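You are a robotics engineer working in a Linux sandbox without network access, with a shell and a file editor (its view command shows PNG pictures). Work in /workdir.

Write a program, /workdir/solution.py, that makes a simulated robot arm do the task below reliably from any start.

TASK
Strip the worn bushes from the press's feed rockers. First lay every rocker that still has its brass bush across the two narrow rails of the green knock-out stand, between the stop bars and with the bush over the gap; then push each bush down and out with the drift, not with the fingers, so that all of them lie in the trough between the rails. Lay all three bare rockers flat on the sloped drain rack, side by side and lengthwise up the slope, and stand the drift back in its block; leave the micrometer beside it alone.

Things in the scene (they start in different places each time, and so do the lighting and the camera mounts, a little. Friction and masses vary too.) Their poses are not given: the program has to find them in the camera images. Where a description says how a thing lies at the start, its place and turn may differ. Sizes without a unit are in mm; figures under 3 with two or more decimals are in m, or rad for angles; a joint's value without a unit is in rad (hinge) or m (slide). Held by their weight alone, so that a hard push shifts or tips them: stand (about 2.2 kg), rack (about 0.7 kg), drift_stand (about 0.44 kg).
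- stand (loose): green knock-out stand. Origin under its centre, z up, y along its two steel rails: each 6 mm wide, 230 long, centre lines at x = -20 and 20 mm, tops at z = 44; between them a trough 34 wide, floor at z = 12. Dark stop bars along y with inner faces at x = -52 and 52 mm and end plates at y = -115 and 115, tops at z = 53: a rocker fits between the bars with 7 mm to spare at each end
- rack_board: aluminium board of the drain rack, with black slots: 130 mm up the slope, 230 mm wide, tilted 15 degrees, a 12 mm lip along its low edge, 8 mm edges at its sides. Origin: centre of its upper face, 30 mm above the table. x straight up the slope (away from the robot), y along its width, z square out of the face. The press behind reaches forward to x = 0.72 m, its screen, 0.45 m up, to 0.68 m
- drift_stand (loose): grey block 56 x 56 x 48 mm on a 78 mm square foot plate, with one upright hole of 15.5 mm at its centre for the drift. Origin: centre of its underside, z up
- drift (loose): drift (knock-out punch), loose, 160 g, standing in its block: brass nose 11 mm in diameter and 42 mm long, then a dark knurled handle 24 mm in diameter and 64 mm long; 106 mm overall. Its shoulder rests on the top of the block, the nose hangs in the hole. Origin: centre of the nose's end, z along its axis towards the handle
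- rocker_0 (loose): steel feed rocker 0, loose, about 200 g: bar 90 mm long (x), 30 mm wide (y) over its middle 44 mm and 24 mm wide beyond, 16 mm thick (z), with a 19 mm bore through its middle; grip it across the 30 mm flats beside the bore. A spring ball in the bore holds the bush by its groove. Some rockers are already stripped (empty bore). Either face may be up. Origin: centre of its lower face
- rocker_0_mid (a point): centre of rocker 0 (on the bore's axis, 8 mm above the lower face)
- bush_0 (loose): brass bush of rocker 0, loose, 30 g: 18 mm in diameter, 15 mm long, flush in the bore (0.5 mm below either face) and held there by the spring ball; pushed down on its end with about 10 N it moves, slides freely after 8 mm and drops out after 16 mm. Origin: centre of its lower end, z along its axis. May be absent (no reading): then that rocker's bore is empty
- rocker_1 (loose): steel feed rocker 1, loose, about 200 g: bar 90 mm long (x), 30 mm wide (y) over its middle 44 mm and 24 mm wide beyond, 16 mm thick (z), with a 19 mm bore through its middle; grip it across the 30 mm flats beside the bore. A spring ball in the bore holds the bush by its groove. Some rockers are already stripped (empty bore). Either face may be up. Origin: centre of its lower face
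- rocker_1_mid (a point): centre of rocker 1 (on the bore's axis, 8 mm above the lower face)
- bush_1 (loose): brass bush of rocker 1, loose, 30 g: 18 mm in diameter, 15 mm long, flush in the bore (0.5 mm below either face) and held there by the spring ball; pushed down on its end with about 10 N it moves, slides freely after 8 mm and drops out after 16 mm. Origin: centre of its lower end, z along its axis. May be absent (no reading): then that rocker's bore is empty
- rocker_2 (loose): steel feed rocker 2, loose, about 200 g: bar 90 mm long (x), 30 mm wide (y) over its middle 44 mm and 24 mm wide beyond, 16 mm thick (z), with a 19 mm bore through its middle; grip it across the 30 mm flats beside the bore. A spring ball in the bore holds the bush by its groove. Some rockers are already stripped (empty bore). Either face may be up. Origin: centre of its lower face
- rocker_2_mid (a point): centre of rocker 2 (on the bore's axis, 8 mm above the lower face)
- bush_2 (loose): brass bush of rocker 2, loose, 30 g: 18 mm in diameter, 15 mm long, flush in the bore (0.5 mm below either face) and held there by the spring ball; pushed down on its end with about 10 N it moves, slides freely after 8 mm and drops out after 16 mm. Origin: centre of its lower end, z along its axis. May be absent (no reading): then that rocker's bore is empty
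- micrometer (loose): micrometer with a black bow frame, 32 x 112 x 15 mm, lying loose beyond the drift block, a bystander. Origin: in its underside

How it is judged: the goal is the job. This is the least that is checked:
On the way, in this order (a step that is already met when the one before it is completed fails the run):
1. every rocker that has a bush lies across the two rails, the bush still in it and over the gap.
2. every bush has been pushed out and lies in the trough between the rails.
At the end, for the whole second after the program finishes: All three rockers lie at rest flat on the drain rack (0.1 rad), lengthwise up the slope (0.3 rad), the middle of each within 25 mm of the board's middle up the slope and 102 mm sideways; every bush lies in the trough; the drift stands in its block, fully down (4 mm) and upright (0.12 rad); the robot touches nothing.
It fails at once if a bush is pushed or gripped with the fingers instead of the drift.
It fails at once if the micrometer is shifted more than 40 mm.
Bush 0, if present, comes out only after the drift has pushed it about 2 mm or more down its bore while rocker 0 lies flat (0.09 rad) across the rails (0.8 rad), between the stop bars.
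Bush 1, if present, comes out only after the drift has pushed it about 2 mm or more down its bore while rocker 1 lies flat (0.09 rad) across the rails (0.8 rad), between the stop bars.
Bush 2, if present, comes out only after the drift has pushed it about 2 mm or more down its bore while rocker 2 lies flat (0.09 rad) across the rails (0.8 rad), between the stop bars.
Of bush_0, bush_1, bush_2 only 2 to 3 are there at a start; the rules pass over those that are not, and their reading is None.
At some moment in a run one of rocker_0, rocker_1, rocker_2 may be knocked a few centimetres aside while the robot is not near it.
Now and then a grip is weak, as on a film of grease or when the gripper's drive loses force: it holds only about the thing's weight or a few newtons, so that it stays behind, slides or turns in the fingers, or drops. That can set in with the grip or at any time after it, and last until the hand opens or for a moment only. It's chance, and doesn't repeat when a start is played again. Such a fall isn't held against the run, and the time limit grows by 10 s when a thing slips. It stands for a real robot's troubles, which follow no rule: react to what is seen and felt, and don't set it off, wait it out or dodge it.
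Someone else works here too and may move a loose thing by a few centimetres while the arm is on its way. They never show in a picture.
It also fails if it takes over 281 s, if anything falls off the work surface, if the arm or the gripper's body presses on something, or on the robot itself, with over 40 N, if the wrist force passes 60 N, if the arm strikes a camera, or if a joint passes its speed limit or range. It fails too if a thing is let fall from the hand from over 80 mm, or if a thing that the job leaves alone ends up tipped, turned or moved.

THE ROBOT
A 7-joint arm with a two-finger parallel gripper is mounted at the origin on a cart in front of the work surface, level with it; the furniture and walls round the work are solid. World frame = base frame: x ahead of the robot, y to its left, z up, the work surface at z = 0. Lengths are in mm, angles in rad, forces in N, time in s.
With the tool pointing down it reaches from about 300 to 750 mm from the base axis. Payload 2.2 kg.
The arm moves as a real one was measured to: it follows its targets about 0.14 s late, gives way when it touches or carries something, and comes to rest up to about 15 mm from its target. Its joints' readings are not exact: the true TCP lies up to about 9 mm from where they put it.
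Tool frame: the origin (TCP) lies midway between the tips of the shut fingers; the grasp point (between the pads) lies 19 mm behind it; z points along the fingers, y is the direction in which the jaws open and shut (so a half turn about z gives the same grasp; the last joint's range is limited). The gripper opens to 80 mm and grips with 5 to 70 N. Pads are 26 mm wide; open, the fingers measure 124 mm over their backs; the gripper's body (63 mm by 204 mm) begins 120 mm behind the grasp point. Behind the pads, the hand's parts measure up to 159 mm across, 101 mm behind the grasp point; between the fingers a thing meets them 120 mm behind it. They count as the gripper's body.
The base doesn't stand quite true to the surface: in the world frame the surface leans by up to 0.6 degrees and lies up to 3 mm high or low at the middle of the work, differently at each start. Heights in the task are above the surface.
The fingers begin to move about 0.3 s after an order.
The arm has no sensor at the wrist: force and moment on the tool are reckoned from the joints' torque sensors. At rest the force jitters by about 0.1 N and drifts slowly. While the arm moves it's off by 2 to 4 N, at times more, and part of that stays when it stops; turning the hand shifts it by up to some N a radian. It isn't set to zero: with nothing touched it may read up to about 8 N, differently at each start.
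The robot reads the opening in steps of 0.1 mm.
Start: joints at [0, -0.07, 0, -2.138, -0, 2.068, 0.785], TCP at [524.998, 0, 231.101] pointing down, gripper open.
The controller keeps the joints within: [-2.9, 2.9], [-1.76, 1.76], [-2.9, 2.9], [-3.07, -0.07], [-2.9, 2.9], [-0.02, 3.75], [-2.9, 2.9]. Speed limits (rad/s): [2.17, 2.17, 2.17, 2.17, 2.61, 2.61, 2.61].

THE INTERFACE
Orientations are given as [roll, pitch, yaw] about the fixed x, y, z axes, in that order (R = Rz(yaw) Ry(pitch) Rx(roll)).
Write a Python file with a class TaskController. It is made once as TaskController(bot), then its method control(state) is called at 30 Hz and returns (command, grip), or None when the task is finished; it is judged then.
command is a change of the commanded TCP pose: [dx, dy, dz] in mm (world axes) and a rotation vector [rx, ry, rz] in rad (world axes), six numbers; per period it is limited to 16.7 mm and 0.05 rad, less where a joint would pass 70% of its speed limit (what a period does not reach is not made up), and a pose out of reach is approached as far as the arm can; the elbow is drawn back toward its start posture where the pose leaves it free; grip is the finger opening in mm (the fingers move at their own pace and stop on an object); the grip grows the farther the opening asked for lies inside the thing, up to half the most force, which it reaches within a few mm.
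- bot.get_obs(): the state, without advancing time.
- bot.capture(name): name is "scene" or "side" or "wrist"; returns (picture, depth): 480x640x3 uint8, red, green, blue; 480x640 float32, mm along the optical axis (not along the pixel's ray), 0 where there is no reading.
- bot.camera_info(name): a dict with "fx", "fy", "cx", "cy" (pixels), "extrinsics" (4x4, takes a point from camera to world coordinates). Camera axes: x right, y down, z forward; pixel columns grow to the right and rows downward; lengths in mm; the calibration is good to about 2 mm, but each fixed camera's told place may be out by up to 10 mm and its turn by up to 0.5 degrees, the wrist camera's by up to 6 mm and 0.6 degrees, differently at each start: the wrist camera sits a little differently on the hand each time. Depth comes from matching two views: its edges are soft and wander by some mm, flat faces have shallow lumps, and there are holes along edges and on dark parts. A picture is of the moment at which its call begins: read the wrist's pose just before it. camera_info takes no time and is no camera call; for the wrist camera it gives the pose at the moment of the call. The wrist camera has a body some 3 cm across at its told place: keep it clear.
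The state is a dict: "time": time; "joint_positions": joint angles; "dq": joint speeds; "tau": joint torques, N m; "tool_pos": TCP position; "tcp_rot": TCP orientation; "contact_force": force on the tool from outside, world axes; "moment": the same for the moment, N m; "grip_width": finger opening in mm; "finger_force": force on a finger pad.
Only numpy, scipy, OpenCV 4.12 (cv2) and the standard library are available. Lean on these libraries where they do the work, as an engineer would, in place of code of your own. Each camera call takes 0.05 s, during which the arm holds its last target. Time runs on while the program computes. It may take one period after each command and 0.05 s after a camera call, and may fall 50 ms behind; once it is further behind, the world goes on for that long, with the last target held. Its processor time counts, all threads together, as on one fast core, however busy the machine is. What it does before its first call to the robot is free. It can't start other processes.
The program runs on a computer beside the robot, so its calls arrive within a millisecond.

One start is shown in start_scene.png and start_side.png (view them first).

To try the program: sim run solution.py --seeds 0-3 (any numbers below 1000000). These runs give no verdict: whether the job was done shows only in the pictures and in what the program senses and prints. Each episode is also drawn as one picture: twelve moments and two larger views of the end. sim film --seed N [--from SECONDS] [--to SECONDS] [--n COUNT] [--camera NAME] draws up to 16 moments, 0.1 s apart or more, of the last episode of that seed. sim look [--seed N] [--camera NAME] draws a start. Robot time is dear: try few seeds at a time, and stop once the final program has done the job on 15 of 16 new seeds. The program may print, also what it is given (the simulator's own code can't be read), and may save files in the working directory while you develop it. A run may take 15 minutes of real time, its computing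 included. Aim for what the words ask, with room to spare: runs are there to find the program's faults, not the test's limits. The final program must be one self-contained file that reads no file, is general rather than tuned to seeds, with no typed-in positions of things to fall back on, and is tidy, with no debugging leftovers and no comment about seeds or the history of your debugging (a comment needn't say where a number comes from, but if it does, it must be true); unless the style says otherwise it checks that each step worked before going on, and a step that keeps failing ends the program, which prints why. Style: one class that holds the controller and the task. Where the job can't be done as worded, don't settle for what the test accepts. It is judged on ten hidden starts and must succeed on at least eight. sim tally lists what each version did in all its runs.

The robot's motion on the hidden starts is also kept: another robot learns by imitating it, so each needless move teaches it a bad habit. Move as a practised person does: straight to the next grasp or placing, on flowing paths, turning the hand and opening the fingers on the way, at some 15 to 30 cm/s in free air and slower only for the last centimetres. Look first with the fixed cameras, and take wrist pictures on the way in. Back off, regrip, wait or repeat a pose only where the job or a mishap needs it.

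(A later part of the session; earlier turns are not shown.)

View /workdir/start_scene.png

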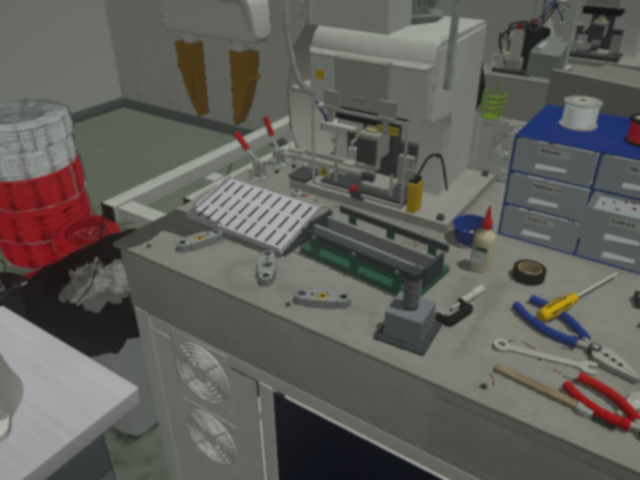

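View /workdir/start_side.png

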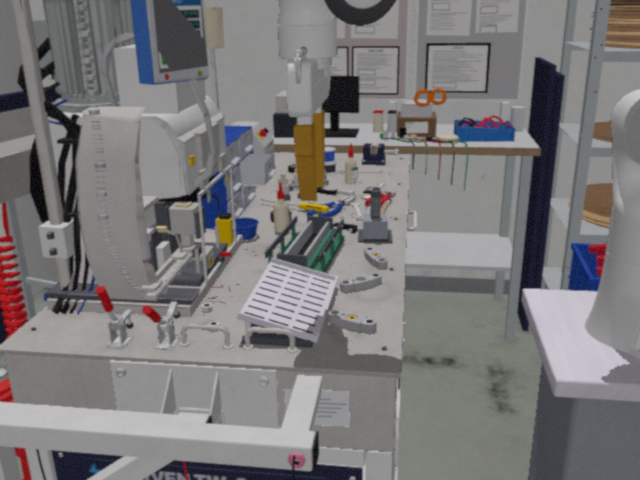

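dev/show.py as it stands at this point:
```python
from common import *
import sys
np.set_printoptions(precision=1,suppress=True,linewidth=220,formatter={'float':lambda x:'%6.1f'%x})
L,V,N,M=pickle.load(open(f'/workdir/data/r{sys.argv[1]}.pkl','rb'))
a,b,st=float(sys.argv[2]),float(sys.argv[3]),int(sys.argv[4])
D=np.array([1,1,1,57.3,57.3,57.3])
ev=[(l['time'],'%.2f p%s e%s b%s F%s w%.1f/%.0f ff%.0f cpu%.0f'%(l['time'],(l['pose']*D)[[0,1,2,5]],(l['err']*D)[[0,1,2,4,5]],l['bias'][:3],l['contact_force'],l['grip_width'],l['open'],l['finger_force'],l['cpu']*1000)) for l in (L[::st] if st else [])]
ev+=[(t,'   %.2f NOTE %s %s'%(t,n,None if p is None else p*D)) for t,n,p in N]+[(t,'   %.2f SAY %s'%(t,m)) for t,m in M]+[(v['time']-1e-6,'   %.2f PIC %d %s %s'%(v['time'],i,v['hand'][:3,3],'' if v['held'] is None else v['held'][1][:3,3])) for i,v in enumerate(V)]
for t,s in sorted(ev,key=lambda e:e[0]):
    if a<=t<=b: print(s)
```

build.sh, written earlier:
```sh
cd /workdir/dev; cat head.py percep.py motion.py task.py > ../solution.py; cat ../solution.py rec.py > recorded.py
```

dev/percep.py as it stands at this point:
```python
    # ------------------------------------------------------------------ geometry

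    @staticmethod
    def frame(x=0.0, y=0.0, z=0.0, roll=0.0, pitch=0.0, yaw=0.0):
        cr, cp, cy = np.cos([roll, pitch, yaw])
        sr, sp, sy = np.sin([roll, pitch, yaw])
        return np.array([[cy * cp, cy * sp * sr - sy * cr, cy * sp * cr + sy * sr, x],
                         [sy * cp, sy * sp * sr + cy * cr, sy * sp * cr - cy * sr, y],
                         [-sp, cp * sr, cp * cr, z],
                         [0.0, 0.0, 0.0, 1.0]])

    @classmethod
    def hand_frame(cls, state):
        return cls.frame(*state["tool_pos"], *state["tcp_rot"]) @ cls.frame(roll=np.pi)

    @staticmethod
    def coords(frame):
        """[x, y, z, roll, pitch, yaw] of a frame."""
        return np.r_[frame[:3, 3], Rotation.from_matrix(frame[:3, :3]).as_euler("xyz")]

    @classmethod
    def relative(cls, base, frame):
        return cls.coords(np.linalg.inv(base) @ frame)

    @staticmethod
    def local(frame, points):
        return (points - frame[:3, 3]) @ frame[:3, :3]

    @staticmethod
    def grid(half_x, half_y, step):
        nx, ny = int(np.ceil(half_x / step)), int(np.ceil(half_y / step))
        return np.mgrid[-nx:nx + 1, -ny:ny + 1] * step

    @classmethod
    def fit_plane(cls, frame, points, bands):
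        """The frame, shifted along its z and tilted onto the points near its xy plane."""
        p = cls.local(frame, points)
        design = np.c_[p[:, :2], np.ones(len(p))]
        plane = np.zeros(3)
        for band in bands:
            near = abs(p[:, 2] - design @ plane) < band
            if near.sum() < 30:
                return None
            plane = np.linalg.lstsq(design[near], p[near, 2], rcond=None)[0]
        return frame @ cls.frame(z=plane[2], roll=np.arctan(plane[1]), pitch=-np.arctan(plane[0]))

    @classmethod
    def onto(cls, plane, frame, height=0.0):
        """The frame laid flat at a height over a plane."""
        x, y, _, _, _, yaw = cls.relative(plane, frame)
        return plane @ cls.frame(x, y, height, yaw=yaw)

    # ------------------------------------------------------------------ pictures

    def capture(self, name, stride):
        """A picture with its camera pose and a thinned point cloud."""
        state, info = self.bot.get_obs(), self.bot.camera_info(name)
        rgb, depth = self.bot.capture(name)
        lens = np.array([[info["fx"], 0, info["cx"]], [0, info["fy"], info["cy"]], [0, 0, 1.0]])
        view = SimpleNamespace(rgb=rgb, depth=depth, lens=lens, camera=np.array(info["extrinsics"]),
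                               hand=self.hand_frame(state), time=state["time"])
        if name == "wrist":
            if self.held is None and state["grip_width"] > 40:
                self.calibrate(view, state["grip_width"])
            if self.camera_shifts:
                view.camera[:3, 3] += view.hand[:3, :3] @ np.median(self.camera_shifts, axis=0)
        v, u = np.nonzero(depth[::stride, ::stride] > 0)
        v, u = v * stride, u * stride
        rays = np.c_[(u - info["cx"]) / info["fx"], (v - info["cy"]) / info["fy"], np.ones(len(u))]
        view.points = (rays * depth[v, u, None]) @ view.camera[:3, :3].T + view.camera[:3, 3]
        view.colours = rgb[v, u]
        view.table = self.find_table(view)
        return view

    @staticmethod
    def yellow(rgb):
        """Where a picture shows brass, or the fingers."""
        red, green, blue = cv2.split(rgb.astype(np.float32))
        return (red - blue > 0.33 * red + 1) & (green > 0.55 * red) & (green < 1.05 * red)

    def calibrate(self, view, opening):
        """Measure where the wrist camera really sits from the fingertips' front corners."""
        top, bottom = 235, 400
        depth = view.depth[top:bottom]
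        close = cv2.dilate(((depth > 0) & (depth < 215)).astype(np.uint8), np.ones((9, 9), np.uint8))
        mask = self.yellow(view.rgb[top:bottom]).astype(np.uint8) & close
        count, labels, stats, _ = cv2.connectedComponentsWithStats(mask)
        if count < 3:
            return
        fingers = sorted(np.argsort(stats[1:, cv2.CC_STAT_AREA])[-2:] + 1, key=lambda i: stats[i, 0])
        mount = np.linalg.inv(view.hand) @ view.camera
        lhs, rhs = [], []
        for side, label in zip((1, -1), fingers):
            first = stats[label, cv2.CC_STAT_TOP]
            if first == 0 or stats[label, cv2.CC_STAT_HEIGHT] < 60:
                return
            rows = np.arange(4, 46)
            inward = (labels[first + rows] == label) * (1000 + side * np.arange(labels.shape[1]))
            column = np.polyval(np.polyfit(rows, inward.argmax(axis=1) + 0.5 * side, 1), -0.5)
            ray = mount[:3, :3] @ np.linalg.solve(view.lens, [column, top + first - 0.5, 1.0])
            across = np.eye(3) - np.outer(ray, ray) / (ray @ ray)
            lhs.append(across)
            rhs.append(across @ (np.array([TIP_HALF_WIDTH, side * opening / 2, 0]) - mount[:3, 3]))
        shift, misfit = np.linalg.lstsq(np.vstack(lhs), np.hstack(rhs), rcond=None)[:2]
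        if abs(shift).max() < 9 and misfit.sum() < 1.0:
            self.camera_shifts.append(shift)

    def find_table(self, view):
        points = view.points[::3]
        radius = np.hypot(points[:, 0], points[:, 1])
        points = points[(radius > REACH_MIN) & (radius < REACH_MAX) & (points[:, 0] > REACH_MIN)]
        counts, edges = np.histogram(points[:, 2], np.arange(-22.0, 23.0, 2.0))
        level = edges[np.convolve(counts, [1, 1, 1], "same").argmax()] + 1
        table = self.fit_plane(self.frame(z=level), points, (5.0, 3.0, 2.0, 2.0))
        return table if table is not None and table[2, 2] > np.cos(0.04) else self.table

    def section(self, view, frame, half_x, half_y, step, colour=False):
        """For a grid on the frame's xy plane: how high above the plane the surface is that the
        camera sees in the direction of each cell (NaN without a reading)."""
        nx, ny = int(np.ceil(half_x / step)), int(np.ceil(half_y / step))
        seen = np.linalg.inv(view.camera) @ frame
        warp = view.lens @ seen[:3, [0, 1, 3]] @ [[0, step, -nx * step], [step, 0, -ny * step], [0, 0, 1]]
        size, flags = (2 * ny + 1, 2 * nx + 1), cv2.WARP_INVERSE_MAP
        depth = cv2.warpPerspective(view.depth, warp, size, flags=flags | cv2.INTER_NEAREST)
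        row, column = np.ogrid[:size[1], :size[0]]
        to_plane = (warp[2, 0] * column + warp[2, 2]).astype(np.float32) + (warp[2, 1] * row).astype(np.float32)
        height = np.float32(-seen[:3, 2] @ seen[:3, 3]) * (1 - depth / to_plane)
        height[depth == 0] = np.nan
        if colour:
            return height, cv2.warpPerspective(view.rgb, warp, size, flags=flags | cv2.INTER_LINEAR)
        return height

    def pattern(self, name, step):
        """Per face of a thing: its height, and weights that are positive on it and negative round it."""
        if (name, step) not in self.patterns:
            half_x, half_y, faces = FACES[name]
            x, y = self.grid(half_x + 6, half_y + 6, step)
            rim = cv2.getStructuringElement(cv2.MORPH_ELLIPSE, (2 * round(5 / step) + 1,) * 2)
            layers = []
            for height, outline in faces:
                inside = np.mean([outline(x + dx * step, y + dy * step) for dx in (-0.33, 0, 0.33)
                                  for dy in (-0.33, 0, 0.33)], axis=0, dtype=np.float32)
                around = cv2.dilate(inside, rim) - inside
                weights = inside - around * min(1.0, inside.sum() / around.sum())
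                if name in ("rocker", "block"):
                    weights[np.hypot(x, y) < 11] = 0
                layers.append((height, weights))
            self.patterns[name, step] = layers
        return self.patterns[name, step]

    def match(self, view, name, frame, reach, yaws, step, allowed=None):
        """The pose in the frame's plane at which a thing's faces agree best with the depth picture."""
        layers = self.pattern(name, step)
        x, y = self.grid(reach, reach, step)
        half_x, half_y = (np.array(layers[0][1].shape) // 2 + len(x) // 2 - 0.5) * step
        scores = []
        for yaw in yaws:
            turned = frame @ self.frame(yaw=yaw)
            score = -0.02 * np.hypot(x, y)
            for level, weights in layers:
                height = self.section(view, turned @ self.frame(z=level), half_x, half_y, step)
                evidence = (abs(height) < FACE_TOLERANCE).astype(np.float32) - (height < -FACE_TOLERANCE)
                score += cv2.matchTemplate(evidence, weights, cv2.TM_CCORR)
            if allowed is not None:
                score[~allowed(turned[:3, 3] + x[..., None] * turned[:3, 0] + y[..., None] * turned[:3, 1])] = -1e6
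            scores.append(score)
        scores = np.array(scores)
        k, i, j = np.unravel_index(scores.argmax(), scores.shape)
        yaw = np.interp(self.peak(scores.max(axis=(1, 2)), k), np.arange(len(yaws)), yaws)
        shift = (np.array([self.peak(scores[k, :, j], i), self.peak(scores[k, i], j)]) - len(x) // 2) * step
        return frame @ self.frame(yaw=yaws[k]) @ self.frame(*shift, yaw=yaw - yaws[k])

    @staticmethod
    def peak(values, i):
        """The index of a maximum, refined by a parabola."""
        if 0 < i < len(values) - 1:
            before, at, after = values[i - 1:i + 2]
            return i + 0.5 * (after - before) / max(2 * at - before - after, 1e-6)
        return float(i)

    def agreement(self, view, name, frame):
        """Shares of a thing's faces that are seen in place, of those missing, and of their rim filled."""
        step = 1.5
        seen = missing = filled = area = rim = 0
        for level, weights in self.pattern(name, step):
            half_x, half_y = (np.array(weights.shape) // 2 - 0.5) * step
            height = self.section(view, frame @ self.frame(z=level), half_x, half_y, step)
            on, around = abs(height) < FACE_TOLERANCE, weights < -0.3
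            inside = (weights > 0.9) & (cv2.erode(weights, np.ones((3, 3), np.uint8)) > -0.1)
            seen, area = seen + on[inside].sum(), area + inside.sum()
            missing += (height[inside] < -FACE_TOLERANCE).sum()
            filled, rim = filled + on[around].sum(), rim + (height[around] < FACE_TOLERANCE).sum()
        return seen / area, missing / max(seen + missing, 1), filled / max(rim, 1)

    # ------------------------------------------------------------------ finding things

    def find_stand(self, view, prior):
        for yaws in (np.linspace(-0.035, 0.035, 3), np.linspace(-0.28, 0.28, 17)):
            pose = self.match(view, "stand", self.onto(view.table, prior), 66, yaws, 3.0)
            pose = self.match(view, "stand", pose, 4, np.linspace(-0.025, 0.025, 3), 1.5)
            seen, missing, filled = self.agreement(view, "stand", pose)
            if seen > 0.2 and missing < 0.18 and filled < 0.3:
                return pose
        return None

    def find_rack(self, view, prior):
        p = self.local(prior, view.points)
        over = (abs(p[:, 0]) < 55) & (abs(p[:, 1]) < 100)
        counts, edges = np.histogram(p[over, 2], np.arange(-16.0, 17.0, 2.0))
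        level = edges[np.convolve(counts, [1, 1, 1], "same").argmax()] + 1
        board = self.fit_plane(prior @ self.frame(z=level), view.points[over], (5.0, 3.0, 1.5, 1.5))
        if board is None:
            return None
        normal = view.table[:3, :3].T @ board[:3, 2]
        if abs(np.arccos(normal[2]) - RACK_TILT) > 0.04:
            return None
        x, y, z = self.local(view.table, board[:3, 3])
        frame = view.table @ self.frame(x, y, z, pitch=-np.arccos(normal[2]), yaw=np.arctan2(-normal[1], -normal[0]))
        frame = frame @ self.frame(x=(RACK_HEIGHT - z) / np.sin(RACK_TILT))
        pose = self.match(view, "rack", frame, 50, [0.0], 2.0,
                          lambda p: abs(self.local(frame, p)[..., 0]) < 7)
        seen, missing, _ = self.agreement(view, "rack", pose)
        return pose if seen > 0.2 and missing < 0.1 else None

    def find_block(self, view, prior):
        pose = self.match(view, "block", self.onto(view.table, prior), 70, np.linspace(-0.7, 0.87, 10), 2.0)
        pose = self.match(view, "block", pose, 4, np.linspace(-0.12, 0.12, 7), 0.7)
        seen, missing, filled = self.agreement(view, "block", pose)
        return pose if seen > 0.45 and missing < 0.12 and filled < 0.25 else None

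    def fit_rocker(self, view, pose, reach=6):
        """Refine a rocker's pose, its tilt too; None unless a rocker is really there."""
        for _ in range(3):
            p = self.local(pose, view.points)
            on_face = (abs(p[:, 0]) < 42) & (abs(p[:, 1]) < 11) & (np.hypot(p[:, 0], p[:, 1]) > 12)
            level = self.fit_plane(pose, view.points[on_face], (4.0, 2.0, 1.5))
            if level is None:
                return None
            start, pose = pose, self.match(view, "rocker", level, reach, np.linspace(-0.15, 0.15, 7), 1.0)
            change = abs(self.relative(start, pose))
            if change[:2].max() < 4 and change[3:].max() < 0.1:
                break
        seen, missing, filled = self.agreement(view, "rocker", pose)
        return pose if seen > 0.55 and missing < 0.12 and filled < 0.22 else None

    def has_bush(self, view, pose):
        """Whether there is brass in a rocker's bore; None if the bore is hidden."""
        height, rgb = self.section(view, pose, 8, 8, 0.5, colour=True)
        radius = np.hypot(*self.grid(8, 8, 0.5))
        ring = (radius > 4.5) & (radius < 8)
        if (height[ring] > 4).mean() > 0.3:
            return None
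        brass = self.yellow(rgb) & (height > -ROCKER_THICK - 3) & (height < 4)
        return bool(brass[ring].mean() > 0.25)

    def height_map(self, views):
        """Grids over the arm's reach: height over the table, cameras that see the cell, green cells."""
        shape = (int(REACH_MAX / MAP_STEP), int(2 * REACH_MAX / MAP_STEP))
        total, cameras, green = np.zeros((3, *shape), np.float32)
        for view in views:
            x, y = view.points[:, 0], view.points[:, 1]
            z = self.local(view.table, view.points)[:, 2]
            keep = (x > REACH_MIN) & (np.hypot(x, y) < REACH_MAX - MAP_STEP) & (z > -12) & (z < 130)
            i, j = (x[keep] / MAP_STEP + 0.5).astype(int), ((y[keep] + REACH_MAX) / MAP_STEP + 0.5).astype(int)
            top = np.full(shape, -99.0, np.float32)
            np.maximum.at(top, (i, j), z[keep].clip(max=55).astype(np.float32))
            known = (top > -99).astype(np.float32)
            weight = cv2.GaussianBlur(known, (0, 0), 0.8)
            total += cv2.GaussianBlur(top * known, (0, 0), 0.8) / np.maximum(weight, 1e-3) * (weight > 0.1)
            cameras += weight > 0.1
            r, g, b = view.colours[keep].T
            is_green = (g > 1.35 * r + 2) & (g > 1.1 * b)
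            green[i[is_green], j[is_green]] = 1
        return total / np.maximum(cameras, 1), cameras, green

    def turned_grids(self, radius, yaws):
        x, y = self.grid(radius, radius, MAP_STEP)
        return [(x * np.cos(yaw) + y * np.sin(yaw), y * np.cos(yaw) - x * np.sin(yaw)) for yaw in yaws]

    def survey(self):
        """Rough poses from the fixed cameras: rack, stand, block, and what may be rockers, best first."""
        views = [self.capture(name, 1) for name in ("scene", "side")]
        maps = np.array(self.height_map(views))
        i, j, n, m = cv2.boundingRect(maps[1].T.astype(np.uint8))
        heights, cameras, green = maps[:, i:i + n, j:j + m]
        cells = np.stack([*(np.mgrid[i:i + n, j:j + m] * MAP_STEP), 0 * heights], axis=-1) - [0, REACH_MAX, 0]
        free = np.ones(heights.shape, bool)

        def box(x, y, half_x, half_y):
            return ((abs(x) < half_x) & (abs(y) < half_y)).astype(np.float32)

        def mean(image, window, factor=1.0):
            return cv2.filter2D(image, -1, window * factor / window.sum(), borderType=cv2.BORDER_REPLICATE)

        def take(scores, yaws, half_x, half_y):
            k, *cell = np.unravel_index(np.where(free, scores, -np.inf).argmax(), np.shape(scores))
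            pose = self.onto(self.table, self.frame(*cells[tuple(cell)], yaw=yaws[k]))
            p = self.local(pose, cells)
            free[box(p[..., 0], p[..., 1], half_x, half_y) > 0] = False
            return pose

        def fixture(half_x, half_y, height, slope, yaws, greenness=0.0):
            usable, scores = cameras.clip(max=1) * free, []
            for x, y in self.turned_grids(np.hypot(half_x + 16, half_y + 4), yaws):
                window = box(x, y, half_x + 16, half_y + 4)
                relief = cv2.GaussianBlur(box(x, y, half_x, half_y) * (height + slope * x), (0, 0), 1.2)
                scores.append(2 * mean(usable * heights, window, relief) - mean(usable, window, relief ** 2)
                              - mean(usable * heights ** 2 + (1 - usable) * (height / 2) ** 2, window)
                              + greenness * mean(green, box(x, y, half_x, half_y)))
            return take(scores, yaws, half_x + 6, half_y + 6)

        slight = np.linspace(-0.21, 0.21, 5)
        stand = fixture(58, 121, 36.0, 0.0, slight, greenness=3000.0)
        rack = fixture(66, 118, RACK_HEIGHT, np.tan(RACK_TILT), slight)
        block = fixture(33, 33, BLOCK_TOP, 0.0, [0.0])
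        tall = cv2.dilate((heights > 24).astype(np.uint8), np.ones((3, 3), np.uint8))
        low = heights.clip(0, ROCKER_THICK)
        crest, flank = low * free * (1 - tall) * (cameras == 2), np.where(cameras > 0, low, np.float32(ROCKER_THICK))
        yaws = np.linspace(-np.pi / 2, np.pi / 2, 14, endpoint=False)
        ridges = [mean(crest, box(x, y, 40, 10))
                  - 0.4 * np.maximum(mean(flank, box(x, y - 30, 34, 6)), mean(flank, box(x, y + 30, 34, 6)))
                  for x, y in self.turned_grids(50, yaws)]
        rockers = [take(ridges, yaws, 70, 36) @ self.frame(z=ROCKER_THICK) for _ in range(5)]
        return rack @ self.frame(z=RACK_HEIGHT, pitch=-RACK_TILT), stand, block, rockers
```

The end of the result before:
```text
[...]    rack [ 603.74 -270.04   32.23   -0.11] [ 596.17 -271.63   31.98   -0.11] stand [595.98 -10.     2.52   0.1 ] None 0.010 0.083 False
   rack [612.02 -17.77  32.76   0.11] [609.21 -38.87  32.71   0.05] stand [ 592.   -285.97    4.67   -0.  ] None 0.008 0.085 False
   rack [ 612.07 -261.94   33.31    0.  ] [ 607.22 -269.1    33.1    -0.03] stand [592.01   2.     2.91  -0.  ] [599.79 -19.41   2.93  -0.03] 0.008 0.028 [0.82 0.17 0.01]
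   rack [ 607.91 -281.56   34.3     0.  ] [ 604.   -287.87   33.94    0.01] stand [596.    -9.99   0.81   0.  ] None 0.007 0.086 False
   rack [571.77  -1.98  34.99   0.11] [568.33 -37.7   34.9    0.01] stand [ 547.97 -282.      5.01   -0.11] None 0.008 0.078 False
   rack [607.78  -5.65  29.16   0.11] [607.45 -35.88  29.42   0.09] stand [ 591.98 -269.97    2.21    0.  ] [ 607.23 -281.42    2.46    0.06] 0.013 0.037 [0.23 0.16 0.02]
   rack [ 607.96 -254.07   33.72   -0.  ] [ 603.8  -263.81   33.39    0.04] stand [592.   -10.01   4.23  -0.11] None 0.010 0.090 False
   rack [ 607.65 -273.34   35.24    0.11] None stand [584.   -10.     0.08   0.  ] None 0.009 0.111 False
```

```bash
cd /workdir/dev; python3 - <<'E'
s=open('percep.py').read()
s=s.replace('''            if seen > 0.2 and missing < 0.18 and filled < 0.3:
''','''            in_range = abs(self.relative(prior, pose)[5]) < yaws[-1] + 0.01
            if in_range and seen > 0.2 and missing < 0.32 and filled < 0.3:
''')
open('percep.py','w').write(s)
E
sh build.sh; cd ..; time sim run dev/recorded.py --seeds 0
```

```text
seed 0: ran (9.64 s, 0.07 s of it while the program computed)
  peaks (forces smoothed over 0.04 s; joint_speed as a share of its limit): {'wrist_N': 5.17, 'joint_speed': 0.4}
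  printed:
       5.9 s  rocker A lies on the stand
       7.7 s  the hand met something on the way down
    log 0
seed 0 drawn, picture: /workdir/pics/film_15_0.png
1 run

real	1m13.210s
user	0m0.062s
sys	0m0.016s
```

```bash
cd /workdir/dev; python3 show.py 0 0 10 2
```

```text
   0.00 NOTE rocker A [ 480.3   63.6   21.7   -0.1    0.2   -6.2]
   0.00 NOTE rocker B [ 485.3 -103.7   20.6   -1.0   -0.7   27.7]
   0.00 NOTE rocker C [ 448.2 -257.7   19.1    1.3   -1.6   79.9]
   0.05 PIC 1 [ 525.2    0.0  230.8] 
   0.10 PIC 2 [ 525.2   -0.0  230.8] 
0.23 p[ 525.2    0.0  230.8    0.0] e[   0.0   -0.0    0.0   -0.0   -0.0] b[   0.0   -0.0    0.0] F[   1.6    0.9   -1.6] w80.5/80 ff0 cpu682
0.29 p[ 525.2    0.0  230.8   -0.0] e[  -0.0   -0.0    0.0    0.0   -0.0] b[  -0.0   -0.0    0.0] F[   1.6    0.8   -1.6] w80.5/46 ff0 cpu4
   0.33 PIC 3 [ 525.2   -0.0  230.8] 
   0.33 NOTE rocker A [ 480.3   63.6   22.1    1.9    0.6   -6.4]
0.41 p[ 525.2   -0.0  230.8    0.0] e[   0.0    0.0    0.0   -0.0   -0.0] b[  -0.0    0.0    0.0] F[   1.5    0.7   -1.4] w80.5/46 ff0 cpu19
0.47 p[ 524.7    0.0  230.2    0.0] e[   0.1    0.6   -0.7   -0.1   -0.1] b[   0.0    0.1   -0.1] F[   1.5    0.6   -2.4] w80.5/46 ff0 cpu3
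0.54 p[ 523.7    0.5  227.6    0.0] e[  -0.1    1.8   -1.7   -0.1   -0.3] b[   0.0    0.4   -0.4] F[   0.6   -0.3   -0.8] w80.4/46 ff0 cpu3
0.61 p[ 522.4    2.0  222.1   -0.1] e[  -1.1    3.4   -2.9   -0.1   -0.4] b[  -0.1    0.8   -0.8] F[   2.6   -0.5   -0.2] w77.9/46 ff0 cpu4
   0.64 PIC 4 [ 521.5    3.6  218.0] 
   0.64 NOTE rocker A [ 480.0   63.9   22.1   -0.4    0.2   -6.2]
0.72 p[ 517.8    9.5  205.0   -0.8] e[  -2.3    4.3   -3.6    0.0   -0.6] b[  -0.3    1.2   -1.1] F[   2.0    1.7   -2.1] w67.6/46 ff0 cpu15
0.79 p[ 514.3   15.7  193.2   -1.4] e[  -3.0    4.2   -4.7    0.0   -0.7] b[  -0.6    1.7   -1.6] F[   2.0    1.4    0.0] w61.0/46 ff0 cpu5
0.86 p[ 510.4   23.3  178.5   -2.1] e[  -3.6    3.1   -3.7    0.1   -0.6] b[  -1.0    2.0   -2.0] F[   2.6   -1.0   -1.1] w54.3/46 ff0 cpu3
0.93 p[ 505.0   30.4  161.6   -2.9] e[  -3.0    2.7   -1.3    0.1   -0.5] b[  -1.3    2.3   -2.2] F[   2.7    0.6   -2.0] w48.5/46 ff0 cpu2
   0.96 PIC 5 [ 501.8   34.2  153.1] 
   0.96 NOTE rocker A [ 480.1   64.7   21.8   -0.7   -0.5   -5.9]
1.04 p[ 493.8   44.3  133.7   -4.1] e[  -0.0    0.2    1.8   -0.4   -0.3] b[  -1.4    2.4   -2.0] F[  -0.2    1.7   -2.8] w46.3/46 ff0 cpu21
1.11 p[ 489.0   51.2  121.6   -4.7] e[   0.6   -0.9    1.5   -0.4   -0.2] b[  -1.3    2.3   -1.7] F[   1.8    1.6   -4.2] w46.1/46 ff0 cpu3
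1.18 p[ 485.6   56.8  111.2   -5.3] e[   0.3   -1.4    0.8   -0.3   -0.1] b[  -1.2    2.0   -1.6] F[   2.0    1.5   -1.9] w46.1/46 ff0 cpu3
1.24 p[ 482.8   61.6  101.9   -5.6] e[   0.3   -2.1    0.9   -0.1   -0.1] b[  -1.2    1.6   -1.3] F[   1.0    1.6   -1.8] w46.0/46 ff0 cpu3
   1.27 PIC 6 [ 481.6   63.5   97.5] 
   1.27 NOTE rocker A [ 481.1   65.3   22.0    1.7   -0.6   -5.0]
1.36 p[ 479.2   66.3   87.1   -5.9] e[   1.2   -2.6   -1.3   -0.1   -0.1] b[  -0.9    0.8   -1.6] F[   0.8    2.0   -2.1] w46.0/46 ff0 cpu23
1.43 p[ 478.7   66.6   79.3   -6.0] e[   1.4   -2.3   -3.1   -0.0   -0.0] b[  -0.4    0.1   -2.4] F[   2.1    2.1   -1.2] w46.0/46 ff0 cpu3
1.49 p[ 479.2   66.3   70.0   -5.9] e[   1.0   -1.8   -3.8    0.1    0.0] b[  -0.1   -0.5   -3.5] F[   2.3    1.1   -1.8] w46.0/46 ff0 cpu1
1.56 p[ 479.4   66.2   59.2   -6.0] e[   0.9   -1.6   -3.4    0.2    0.1] b[   0.1   -0.9   -4.5] F[   0.8    1.6   -1.9] w46.0/46 ff0 cpu3
1.62 p[ 479.4   65.9   48.0   -6.1] e[   1.0   -1.1   -1.6    0.2    0.4] b[   0.4   -1.3   -5.0] F[   2.6    2.1   -2.2] w46.0/46 ff0 cpu2
1.69 p[ 479.6   65.5   37.4   -6.0] e[   1.1   -0.5    0.8    0.0    0.5] b[   0.7   -1.4   -5.0] F[   0.5    0.8   -2.7] w46.0/46 ff0 cpu2
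1.76 p[ 479.8   65.7   28.5   -5.7] e[   1.2   -0.3    3.1   -0.2    0.5] b[   1.0   -1.5   -4.2] F[   2.2    2.3   -4.5] w46.0/46 ff0 cpu3
1.82 p[ 480.0   66.2   21.9   -5.4] e[   1.2   -0.5    5.1   -0.3    0.4] b[   1.4   -1.7   -2.9] F[   3.0    1.0   -2.1] w46.0/46 ff0 cpu3
1.89 p[ 480.5   65.9   17.8   -5.2] e[   0.7   -0.2    4.9   -0.2    0.2] b[   1.6   -1.8   -1.3] F[   2.3    2.2   -3.0] w46.0/46 ff0 cpu4
1.96 p[ 481.3   65.0   15.6   -5.1] e[  -0.1    0.7    2.6   -0.1    0.1] b[   1.7   -1.7   -0.3] F[   2.4    2.3   -2.6] w46.0/21 ff0 cpu2
2.02 p[ 482.1   64.3   14.5   -5.1] e[  -0.8    1.4   -0.3   -0.0    0.1] b[   1.5   -1.3   -0.2] F[   2.1    2.7   -3.4] w46.0/21 ff0 cpu2
2.09 p[ 482.5   64.3   13.5   -5.1] e[  -1.2    1.4   -2.4    0.1    0.1] b[   1.1   -0.9   -0.8] F[   1.3    2.5   -3.3] w46.0/21 ff0 cpu2
2.16 p[ 482.6   64.3   12.2   -5.1] e[  -1.3    1.3   -2.9    0.1    0.1] b[   0.8   -0.4   -1.7] F[   1.9    2.6   -3.8] w46.0/21 ff0 cpu2
2.23 p[ 482.4   64.4   10.6   -5.1] e[  -1.1    1.3   -1.6    0.1    0.1] b[   0.4   -0.1   -2.3] F[   0.3    2.0   -2.8] w46.0/21 ff0 cpu2
2.29 p[ 482.0   64.5    9.1   -5.1] e[  -0.8    1.2   -0.0   -0.0    0.1] b[   0.1    0.3   -2.4] F[  -0.1    2.6   -2.0] w44.8/21 ff0 cpu2
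2.36 p[ 481.7   64.5    7.9   -5.1] e[  -0.4    1.2    1.1   -0.1    0.1] b[  -0.0    0.7   -2.1] F[   1.1    1.3   -3.5] w39.8/21 ff0 cpu4
2.42 p[ 481.6   64.6    7.6   -5.1] e[  -0.3    1.1    1.4   -0.1    0.1] b[  -0.1    1.0   -1.7] F[   0.8    1.4   -3.4] w33.5/21 ff0 cpu2
2.49 p[ 481.7   64.7    7.6   -5.1] e[  -0.4    0.9    1.4   -0.1    0.1] b[  -0.2    1.3    0.2] F[   0.8    0.9   -2.7] w27.8/21 ff35 cpu3
2.56 p[ 481.7   64.7    7.6   -5.1] e[  -0.4    1.0    1.4   -0.1    0.1] b[  -0.3    1.6    0.6] F[   1.2    1.0   -2.7] w27.8/21 ff35 cpu2
2.62 p[ 481.7   64.7    7.6   -5.1] e[  -0.4    0.9    1.4   -0.1    0.1] b[  -0.5    1.9    1.0] F[   1.3    0.8   -2.8] w27.8/21 ff35 cpu2
2.69 p[ 481.7   64.8    7.7   -5.1] e[  -0.5    0.9    1.9   -0.1    0.1] b[  -0.6    2.1    1.5] F[   1.3    1.1   -5.5] w27.8/21 ff35 cpu2
2.76 p[ 481.9   64.8    8.4   -5.1] e[  -0.7    0.9    5.4   -0.0    0.1] b[  -0.8    2.4    2.9] F[   2.0    1.0   -6.2] w27.8/21 ff35 cpu2
2.83 p[ 481.5   64.7   11.3   -5.1] e[  -0.2    0.9   10.3   -0.1    0.1] b[  -0.9    2.7    5.6] F[   1.3    0.4   -5.5] w27.8/21 ff35 cpu3
2.89 p[ 480.8   64.6   18.7   -5.1] e[   0.4    1.1   13.7   -0.4    0.0] b[  -0.8    3.0    9.5] F[   1.7    1.7   -7.2] w27.8/21 ff35 cpu2
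2.96 p[ 481.4   64.6   31.6   -5.0] e[  -0.3    1.1   13.4   -0.6    0.0] b[  -0.8    3.3   13.6] F[   1.1    0.9   -6.5] w27.8/21 ff35 cpu3
3.02 p[ 483.3   64.8   49.1   -5.1] e[  -2.2    0.9    9.0   -0.4    0.1] b[  -1.3    3.6   16.6] F[   2.8    0.5   -6.8] w27.8/21 ff35 cpu4
3.09 p[ 485.2   64.9   68.5   -5.1] e[  -3.9    0.7    2.2   -0.0    0.1] b[  -2.2    3.8   17.7] F[   1.1    1.6   -4.4] w27.8/21 ff35 cpu3
3.16 p[ 485.7   64.7   86.1   -5.0] e[  -3.9   -0.3   -4.7    0.4   -0.0] b[  -3.0    3.8   17.1] F[   2.2    1.8   -3.3] w27.8/21 ff35 cpu3
3.23 p[ 485.1   63.0   99.0   -4.8] e[  -2.1   -2.2   -9.8    0.7   -0.1] b[  -3.3    3.6   16.1] F[   1.1    1.9    0.2] w27.8/21 ff35 cpu3
3.29 p[ 485.0   58.9  105.6   -4.7] e[  -0.1   -3.9  -12.2    0.8   -0.2] b[  -3.3    3.3   15.1] F[   0.6    2.9   -2.1] w27.8/21 ff35 cpu3
3.36 p[ 485.5   51.9  106.1   -4.5] e[   2.1   -4.8  -12.3    0.8   -0.2] b[  -3.3    3.0   14.2] F[  -0.6    1.6   -3.7] w27.8/21 ff35 cpu4
3.42 p[ 485.5   41.6  103.6   -4.3] e[   5.4   -4.6   -9.9    0.6   -0.2] b[  -3.0    2.7   13.7] F[   0.8    2.0   -4.8] w27.8/21 ff35 cpu4
3.49 p[ 486.3   28.7  100.6   -4.2] e[   8.4   -3.7   -7.0    0.3   -0.2] b[  -2.7    2.6   13.4] F[  -1.4    3.4   -5.1] w27.8/21 ff35 cpu3
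3.56 p[ 489.9   14.0   98.7   -4.0] e[   9.3   -2.7   -5.2    0.3   -0.1] b[  -2.4    2.5   13.2] F[   0.7    0.9   -5.6] w27.8/21 ff35 cpu3
3.62 p[ 495.9   -1.8   98.2   -3.8] e[   8.4   -2.0   -4.8    0.4   -0.0] b[  -2.1    2.4   13.0] F[   1.1    0.8   -5.3] w27.8/21 ff35 cpu3
3.69 p[ 502.6  -18.4   98.6   -3.6] e[   7.1   -1.9   -5.3    0.5   -0.0] b[  -1.9    2.4   12.9] F[   0.4    2.2   -5.5] w27.8/21 ff35 cpu4
3.76 p[ 509.0  -35.7   99.3   -3.3] e[   6.4   -2.0   -6.2    0.5   -0.0] b[  -1.7    2.3   12.7] F[   1.7    2.0   -3.5] w27.8/21 ff35 cpu4
3.83 p[ 515.2  -53.7   99.9   -3.0] e[   6.3   -2.2   -6.9    0.5   -0.0] b[  -1.6    2.2   12.6] F[   1.1    2.7   -4.7] w27.8/21 ff35 cpu2
3.89 p[ 521.1  -72.1  100.0   -2.7] e[   6.5   -2.4   -7.1    0.5   -0.0] b[  -1.4    2.2   12.4] F[   1.5    2.4   -3.9] w27.8/21 ff35 cpu4
3.96 p[ 526.8  -90.7   99.7   -2.4] e[   6.9   -2.5   -7.0    0.5   -0.0] b[  -1.2    2.1   12.2] F[   0.5    2.0   -3.8] w27.8/21 ff35 cpu3
4.03 p[ 532.5 -109.4   99.2   -2.1] e[   7.3   -2.4   -6.6    0.4    0.0] b[  -1.0    2.1   12.0] F[   1.8    3.0   -4.8] w27.8/21 ff35 cpu4
   4.09 PIC 7 [ 538.3 -127.8   98.7] [  -0.5    0.0   14.4]
   4.09 NOTE the stand [ 591.4 -292.0    4.3    0.4   -0.3    2.4]
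4.14 p[ 542.7 -140.9   98.3   -1.6] e[   7.5   -2.3   -5.9    0.3    0.1] b[  -0.8    2.0   11.8] F[   0.9    2.4   -3.8] w27.8/21 ff35 cpu55
4.21 p[ 547.9 -156.3   97.5   -1.5] e[   7.8   -3.7   -5.3    0.3    0.2] b[  -0.5    1.9   11.6] F[   2.3    2.2   -5.6] w27.8/21 ff35 cpu3
4.28 p[ 552.9 -170.4   96.9   -1.1] e[   7.8   -4.9   -4.8    0.2    0.1] b[  -0.1    1.6   11.4] F[   0.2    3.1   -5.4] w27.8/21 ff35 cpu3
4.34 p[ 558.5 -184.8   96.9   -0.7] e[   7.0   -4.9   -4.9    0.2   -0.1] b[   0.3    1.3   11.1] F[  -0.8    1.1   -6.2] w27.8/21 ff35 cpu3
   4.41 PIC 8 [ 564.3 -198.6   96.9] [   0.0   -0.3   14.3]
   4.41 NOTE the stand [ 589.8 -293.7    4.6    0.3   -0.2    1.8]
4.46 p[ 568.4 -207.9   96.8    0.1] e[   6.1   -1.8   -5.0    0.2   -0.0] b[   0.8    1.1   10.7] F[   2.2    0.1   -3.0] w27.8/21 ff35 cpu50
4.53 p[ 573.2 -217.9   96.1    0.6] e[   6.8   -0.3   -4.4    0.1    0.4] b[   1.7    1.0   10.1] F[   0.3   -0.0   -3.1] w27.8/21 ff35 cpu3
4.59 p[ 577.6 -225.1   95.3    1.3] e[   6.8    0.8   -3.6    0.0    0.4] b[   3.0    1.2    9.3] F[  -0.5    0.6   -4.2] w27.8/21 ff35 cpu3
4.66 p[ 581.9 -229.6   94.0    1.8] e[   5.7    0.5   -2.4   -0.0    0.4] b[   4.7    1.3    8.6] F[  -0.3    0.8   -4.8] w27.8/21 ff35 cpu3
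   4.72 PIC 9 [ 585.7 -231.7   91.9] [  -0.5   -0.1   14.4]
4.78 p[ 587.8 -232.2   89.5    2.0] e[   0.9   -0.4   -2.2    0.0   -0.1] b[   5.5    1.3    8.0] F[   0.7    0.2   -4.3] w27.8/21 ff35 cpu36
4.84 p[ 588.8 -231.8   85.5    2.1] e[  -0.3   -1.3   -3.2   -0.1   -0.3] b[   5.4    1.0    7.1] F[   1.3    1.2   -3.1] w27.8/21 ff35 cpu3
4.91 p[ 588.0 -231.0   80.3    2.0] e[   0.3   -2.4   -3.4   -0.3   -0.4] b[   5.4    0.3    6.1] F[   0.0    2.0   -4.5] w27.8/21 ff35 cpu2
4.97 p[ 587.4 -231.3   74.8    1.9] e[   0.7   -2.4   -2.7   -0.5   -0.4] b[   5.7   -0.4    5.2] F[  -0.8    1.6   -5.5] w27.8/21 ff35 cpu2
5.04 p[ 587.9 -232.6   69.6    1.8] e[   0.2   -1.0   -1.2   -0.4   -0.3] b[   5.8   -0.9    4.7] F[   1.8    1.4   -3.0] w27.8/21 ff35 cpu3
5.11 p[ 588.7 -234.1   65.0    1.7] e[  -0.6    0.5    0.8   -0.3   -0.2] b[   5.6   -0.8    4.8] F[  -0.8    1.3   -4.7] w27.8/21 ff35 cpu2
5.17 p[ 589.3 -234.9   61.2    1.6] e[  -1.3    1.4    1.4   -0.2   -0.2] b[   5.3   -0.4    5.2] F[  -1.2    0.5   -3.1] w27.8/21 ff35 cpu2
5.24 p[ 589.7 -235.0   58.2    1.6] e[  -1.7    1.5    0.8   -0.2   -0.2] b[   4.8    0.0    5.5] F[   0.8    1.5   -4.5] w27.8/21 ff35 cpu2
5.31 p[ 590.0 -234.4   55.8    1.6] e[  -1.9    0.9   -0.3   -0.1   -0.2] b[   4.3    0.4    5.5] F[   2.1    1.6   -5.3] w27.8/21 ff35 cpu2
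5.38 p[ 589.9 -233.6   53.7    1.7] e[  -1.8    0.1   -1.2   -0.0   -0.3] b[   3.7    0.4    5.2] F[   0.4    2.3   -3.6] w27.8/21 ff35 cpu2
5.44 p[ 589.5 -232.8   51.7    1.7] e[  -1.4   -0.7   -1.5    0.0   -0.3] b[   3.2    0.3    4.7] F[   0.8   -0.3   -3.8] w27.8/46 ff35 cpu3
5.51 p[ 589.4 -232.7   50.9    1.7] e[  -1.4   -0.8   -1.8    0.1   -0.3] b[   2.9    0.0    4.3] F[   1.3    0.9   -3.5] w27.8/46 ff35 cpu3
5.58 p[ 589.7 -233.0   50.9    1.7] e[  -1.6   -0.6   -1.9    0.1   -0.3] b[   2.4   -0.2    3.7] F[   0.6    1.5   -1.4] w27.8/46 ff35 cpu2
5.64 p[ 589.7 -233.0   50.9    1.6] e[  -1.6   -0.5   -1.8    0.2   -0.2] b[   1.9   -0.3    3.2] F[   0.2    1.6   -1.9] w27.8/46 ff35 cpu3
5.71 p[ 589.7 -233.0   50.8    1.6] e[  -1.6   -0.5   -1.8    0.2   -0.2] b[   1.4   -0.5    2.6] F[   0.3    1.2   -0.8] w27.8/46 ff35 cpu1
5.78 p[ 589.7 -233.1   50.8    1.6] e[  -1.7   -0.4   -1.8    0.2   -0.2] b[   0.9   -0.6    2.1] F[   0.6    1.1   -2.0] w31.2/46 ff0 cpu3
   5.81 PIC 10 [ 589.7 -233.2   50.7] 
   5.81 NOTE the stand [ 589.6 -294.8    4.8    0.3   -0.2    1.8]
   5.81 NOTE rocker A [ 589.6 -233.6   65.2    0.5   -0.3    2.3]
5.89 p[ 589.5 -233.4   50.4    1.6] e[  -1.5   -0.1   -1.4    0.2   -0.2] b[   0.5   -0.7    1.7] F[   1.3    1.3   -2.3] w41.8/46 ff0 cpu32
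   5.92 SAY rocker A lies on the stand
5.96 p[ 589.4 -233.5   50.3    1.5] e[  -1.3   -0.1   -0.6    0.2   -0.1] b[   0.1   -0.7    1.4] F[   1.2    0.4   -2.0] w44.9/46 ff0 cpu3
6.03 p[ 589.5 -233.5   50.6    1.5] e[  -1.5   -0.1    1.7    0.3   -0.1] b[  -0.3   -0.7    1.7] F[   0.5    1.6   -3.1] w45.8/46 ff0 cpu3
6.09 p[ 590.2 -233.4   52.5    1.4] e[  -2.2   -0.1    6.1    0.4   -0.0] b[  -0.9   -0.7    3.2] F[   1.1    2.3   -5.7] w46.0/46 ff0 cpu2
6.16 p[ 590.2 -233.0   57.6    1.4] e[  -2.2   -0.5    9.6    0.4   -0.0] b[  -1.5   -0.8    5.5] F[   0.4    2.3   -4.5] w46.0/46 ff0 cpu3
6.22 p[ 589.4 -232.1   66.4    1.7] e[  -1.7   -1.0   10.1    0.3   -0.2] b[  -1.8   -1.0    7.1] F[   0.1   -0.5   -4.5] w46.0/46 ff0 cpu2
6.29 p[ 588.8 -230.4   78.2    2.1] e[  -3.3    0.1    6.7    0.2   -0.1] b[  -2.0   -1.0    7.8] F[   1.1    1.9   -1.9] w46.0/46 ff0 cpu3
6.36 p[ 588.3 -227.3   90.0    2.7] e[  -7.0    2.3    0.7    0.4    0.4] b[  -2.4   -0.9    7.9] F[   1.7   -0.7   -0.5] w46.0/46 ff0 cpu4
6.42 p[ 585.4 -221.4   97.8    3.7] e[ -10.2    4.2   -4.7    0.5    1.0] b[  -2.8   -0.8    7.8] F[   0.6    0.8    0.8] w46.0/46 ff0 cpu3
6.49 p[ 577.6 -211.5  100.1    5.5] e[ -10.2    4.1   -6.9    0.3    1.2] b[  -3.1   -0.6    7.6] F[   0.5    0.0   -0.0] w46.0/46 ff0 cpu3
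6.56 p[ 567.9 -199.5   98.0    7.8] e[  -9.5    3.5   -4.8    0.0    1.2] b[  -3.4   -0.5    7.4] F[  -0.6    0.8   -2.0] w46.0/46 ff0 cpu3
   6.59 PIC 11 [ 562.7 -193.1   96.1] 
6.67 p[ 549.2 -176.6   91.3   11.9] e[  -8.6    3.1    1.9   -0.3    1.6] b[  -3.6   -0.4    7.4] F[  -2.4    2.7   -3.1] w46.0/46 ff0 cpu69
6.74 p[ 539.0 -164.3   89.3   14.3] e[  -8.9    4.0    4.0   -0.4    1.9] b[  -3.9   -0.3    7.5] F[  -3.2    1.0   -2.0] w46.0/46 ff0 cpu3
6.81 p[ 528.8 -150.7   89.4   17.3] e[  -8.9    3.3    4.0   -0.5    1.6] b[  -4.2   -0.2    7.7] F[  -1.8    1.2   -3.3] w46.0/46 ff0 cpu3
6.88 p[ 518.5 -136.4   91.1   20.0] e[  -8.1    1.2    2.3   -0.4    1.3] b[  -4.6   -0.1    7.8] F[  -2.1    2.5   -2.1] w46.0/46 ff0 cpu3
   6.91 PIC 12 [ 513.4 -129.8   92.3] 
6.99 p[ 501.7 -116.0   95.3   23.5] e[  -5.0   -1.9   -1.8   -0.3    1.4] b[  -5.2   -0.3    7.7] F[  -3.3    2.3   -3.7] w46.0/46 ff0 cpu38
7.06 p[ 494.0 -108.8   96.9   24.9] e[  -2.8   -2.2   -3.4   -0.2    1.3] b[  -5.8   -0.6    7.1] F[  -4.4    3.2   -1.2] w46.0/46 ff0 cpu2
7.12 p[ 488.1 -104.6   97.2   26.1] e[  -0.8   -1.4   -3.7   -0.1    1.1] b[  -6.1   -1.1    6.1] F[  -4.0    3.3   -0.2] w46.0/46 ff0 cpu2
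7.19 p[ 484.1 -103.1   96.5   26.8] e[   1.4   -0.8   -3.0   -0.1    0.8] b[  -5.8   -1.4    5.2] F[  -2.9    2.9   -3.1] w46.0/46 ff0 cpu3
   7.22 PIC 13 [ 483.0 -103.0   95.9] 
   7.22 NOTE rocker B [ 483.4 -103.4   21.1    0.3   -0.1   28.3]
7.31 p[ 481.9 -103.0   94.6   27.4] e[   3.6   -0.8   -1.1   -0.0    0.2] b[  -4.8   -1.6    4.8] F[  -2.1    0.1   -3.7] w46.0/46 ff0 cpu17
7.38 p[ 482.0 -103.0   94.5   27.5] e[   3.5   -0.8   -1.0   -0.0    0.2] b[  -3.7   -1.9    4.5] F[  -2.4    0.2   -2.8] w46.0/46 ff0 cpu2
7.44 p[ 482.3 -103.1   94.6   27.5] e[   3.2   -0.7   -1.1    0.0    0.2] b[  -2.8   -2.1    4.2] F[  -2.1   -0.3   -3.5] w46.0/46 ff0 cpu3
7.51 p[ 482.4 -103.1   94.4   27.5] e[   3.0   -0.7   -1.6    0.1    0.1] b[  -1.9   -2.3    3.8] F[  -1.8    0.9   -2.4] w46.0/46 ff0 cpu3
7.58 p[ 482.7 -103.1   92.3   27.7] e[   2.4   -0.6   -4.9    0.3    0.1] b[  -1.1   -2.5    2.7] F[  -2.5    1.7   -1.6] w46.0/46 ff0 cpu3
7.64 p[ 483.0 -103.1   86.7   27.9] e[   1.4   -0.5   -9.0    0.5    0.1] b[  -0.7   -2.6    0.4] F[  -2.4    1.9   -0.6] w46.0/46 ff0 cpu2
7.71 p[ 483.3 -103.1   76.0   28.1] e[   0.5   -0.3  -11.4    0.7    0.0] b[  -0.5   -2.7   -2.9] F[  -3.3    1.8   -1.4] w46.0/46 ff0 cpu2
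   7.71 SAY the hand met something on the way down
7.78 p[ 483.1 -103.2   60.5   28.3] e[   0.3   -0.1  -10.7    0.7    0.0] b[  -0.4   -2.8   -6.2] F[  -3.3    3.0   -1.0] w46.0/46 ff0 cpu4
7.84 p[ 481.6 -103.2   42.5   28.4] e[   1.8   -0.2   -7.3    0.2   -0.1] b[   0.0   -2.8   -8.7] F[  -2.7    1.4   -1.8] w46.0/46 ff0 cpu3
7.91 p[ 478.9 -103.0   26.3   28.4] e[   4.4   -0.4    2.5   -0.4   -0.1] b[   1.2   -2.9   -9.0] F[  -2.0    1.6   -4.2] w46.0/46 ff0 cpu3
7.97 p[ 477.6 -102.9   15.2   28.4] e[   5.8   -0.5   13.5   -0.7   -0.1] b[   2.8   -3.1   -5.7] F[  -4.0    0.4   -4.0] w46.0/46 ff0 cpu3
8.04 p[ 478.5 -103.1   11.7   28.4] e[   4.9   -0.3   17.1   -0.8   -0.1] b[   4.4   -3.2   -0.7] F[  -3.3    2.7   -4.3] w46.0/46 ff0 cpu2
8.11 p[ 483.0 -104.2   14.9   28.4] e[   0.4    0.8   13.9   -0.4   -0.1] b[   4.9   -3.0    3.8] F[  -3.4    1.6   -3.3] w46.0/46 ff0 cpu2
8.18 p[ 487.9 -105.3   20.9   28.4] e[  -4.5    2.0    7.9    0.1   -0.1] b[   3.9   -2.5    6.7] F[  -3.6    0.8   -2.8] w46.0/46 ff0 cpu2
8.24 p[ 489.9 -105.9   26.8   28.4] e[  -6.6    2.6    2.0    0.3   -0.1] b[   2.0   -1.8    7.7] F[  -3.9   -0.1   -1.6] w46.0/46 ff0 cpu3
8.31 p[ 489.8 -106.1   31.1   28.4] e[  -6.4    2.7   -2.3    0.3   -0.1] b[   0.1   -1.0    7.3] F[  -4.7    1.3   -0.5] w46.0/46 ff0 cpu2
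```

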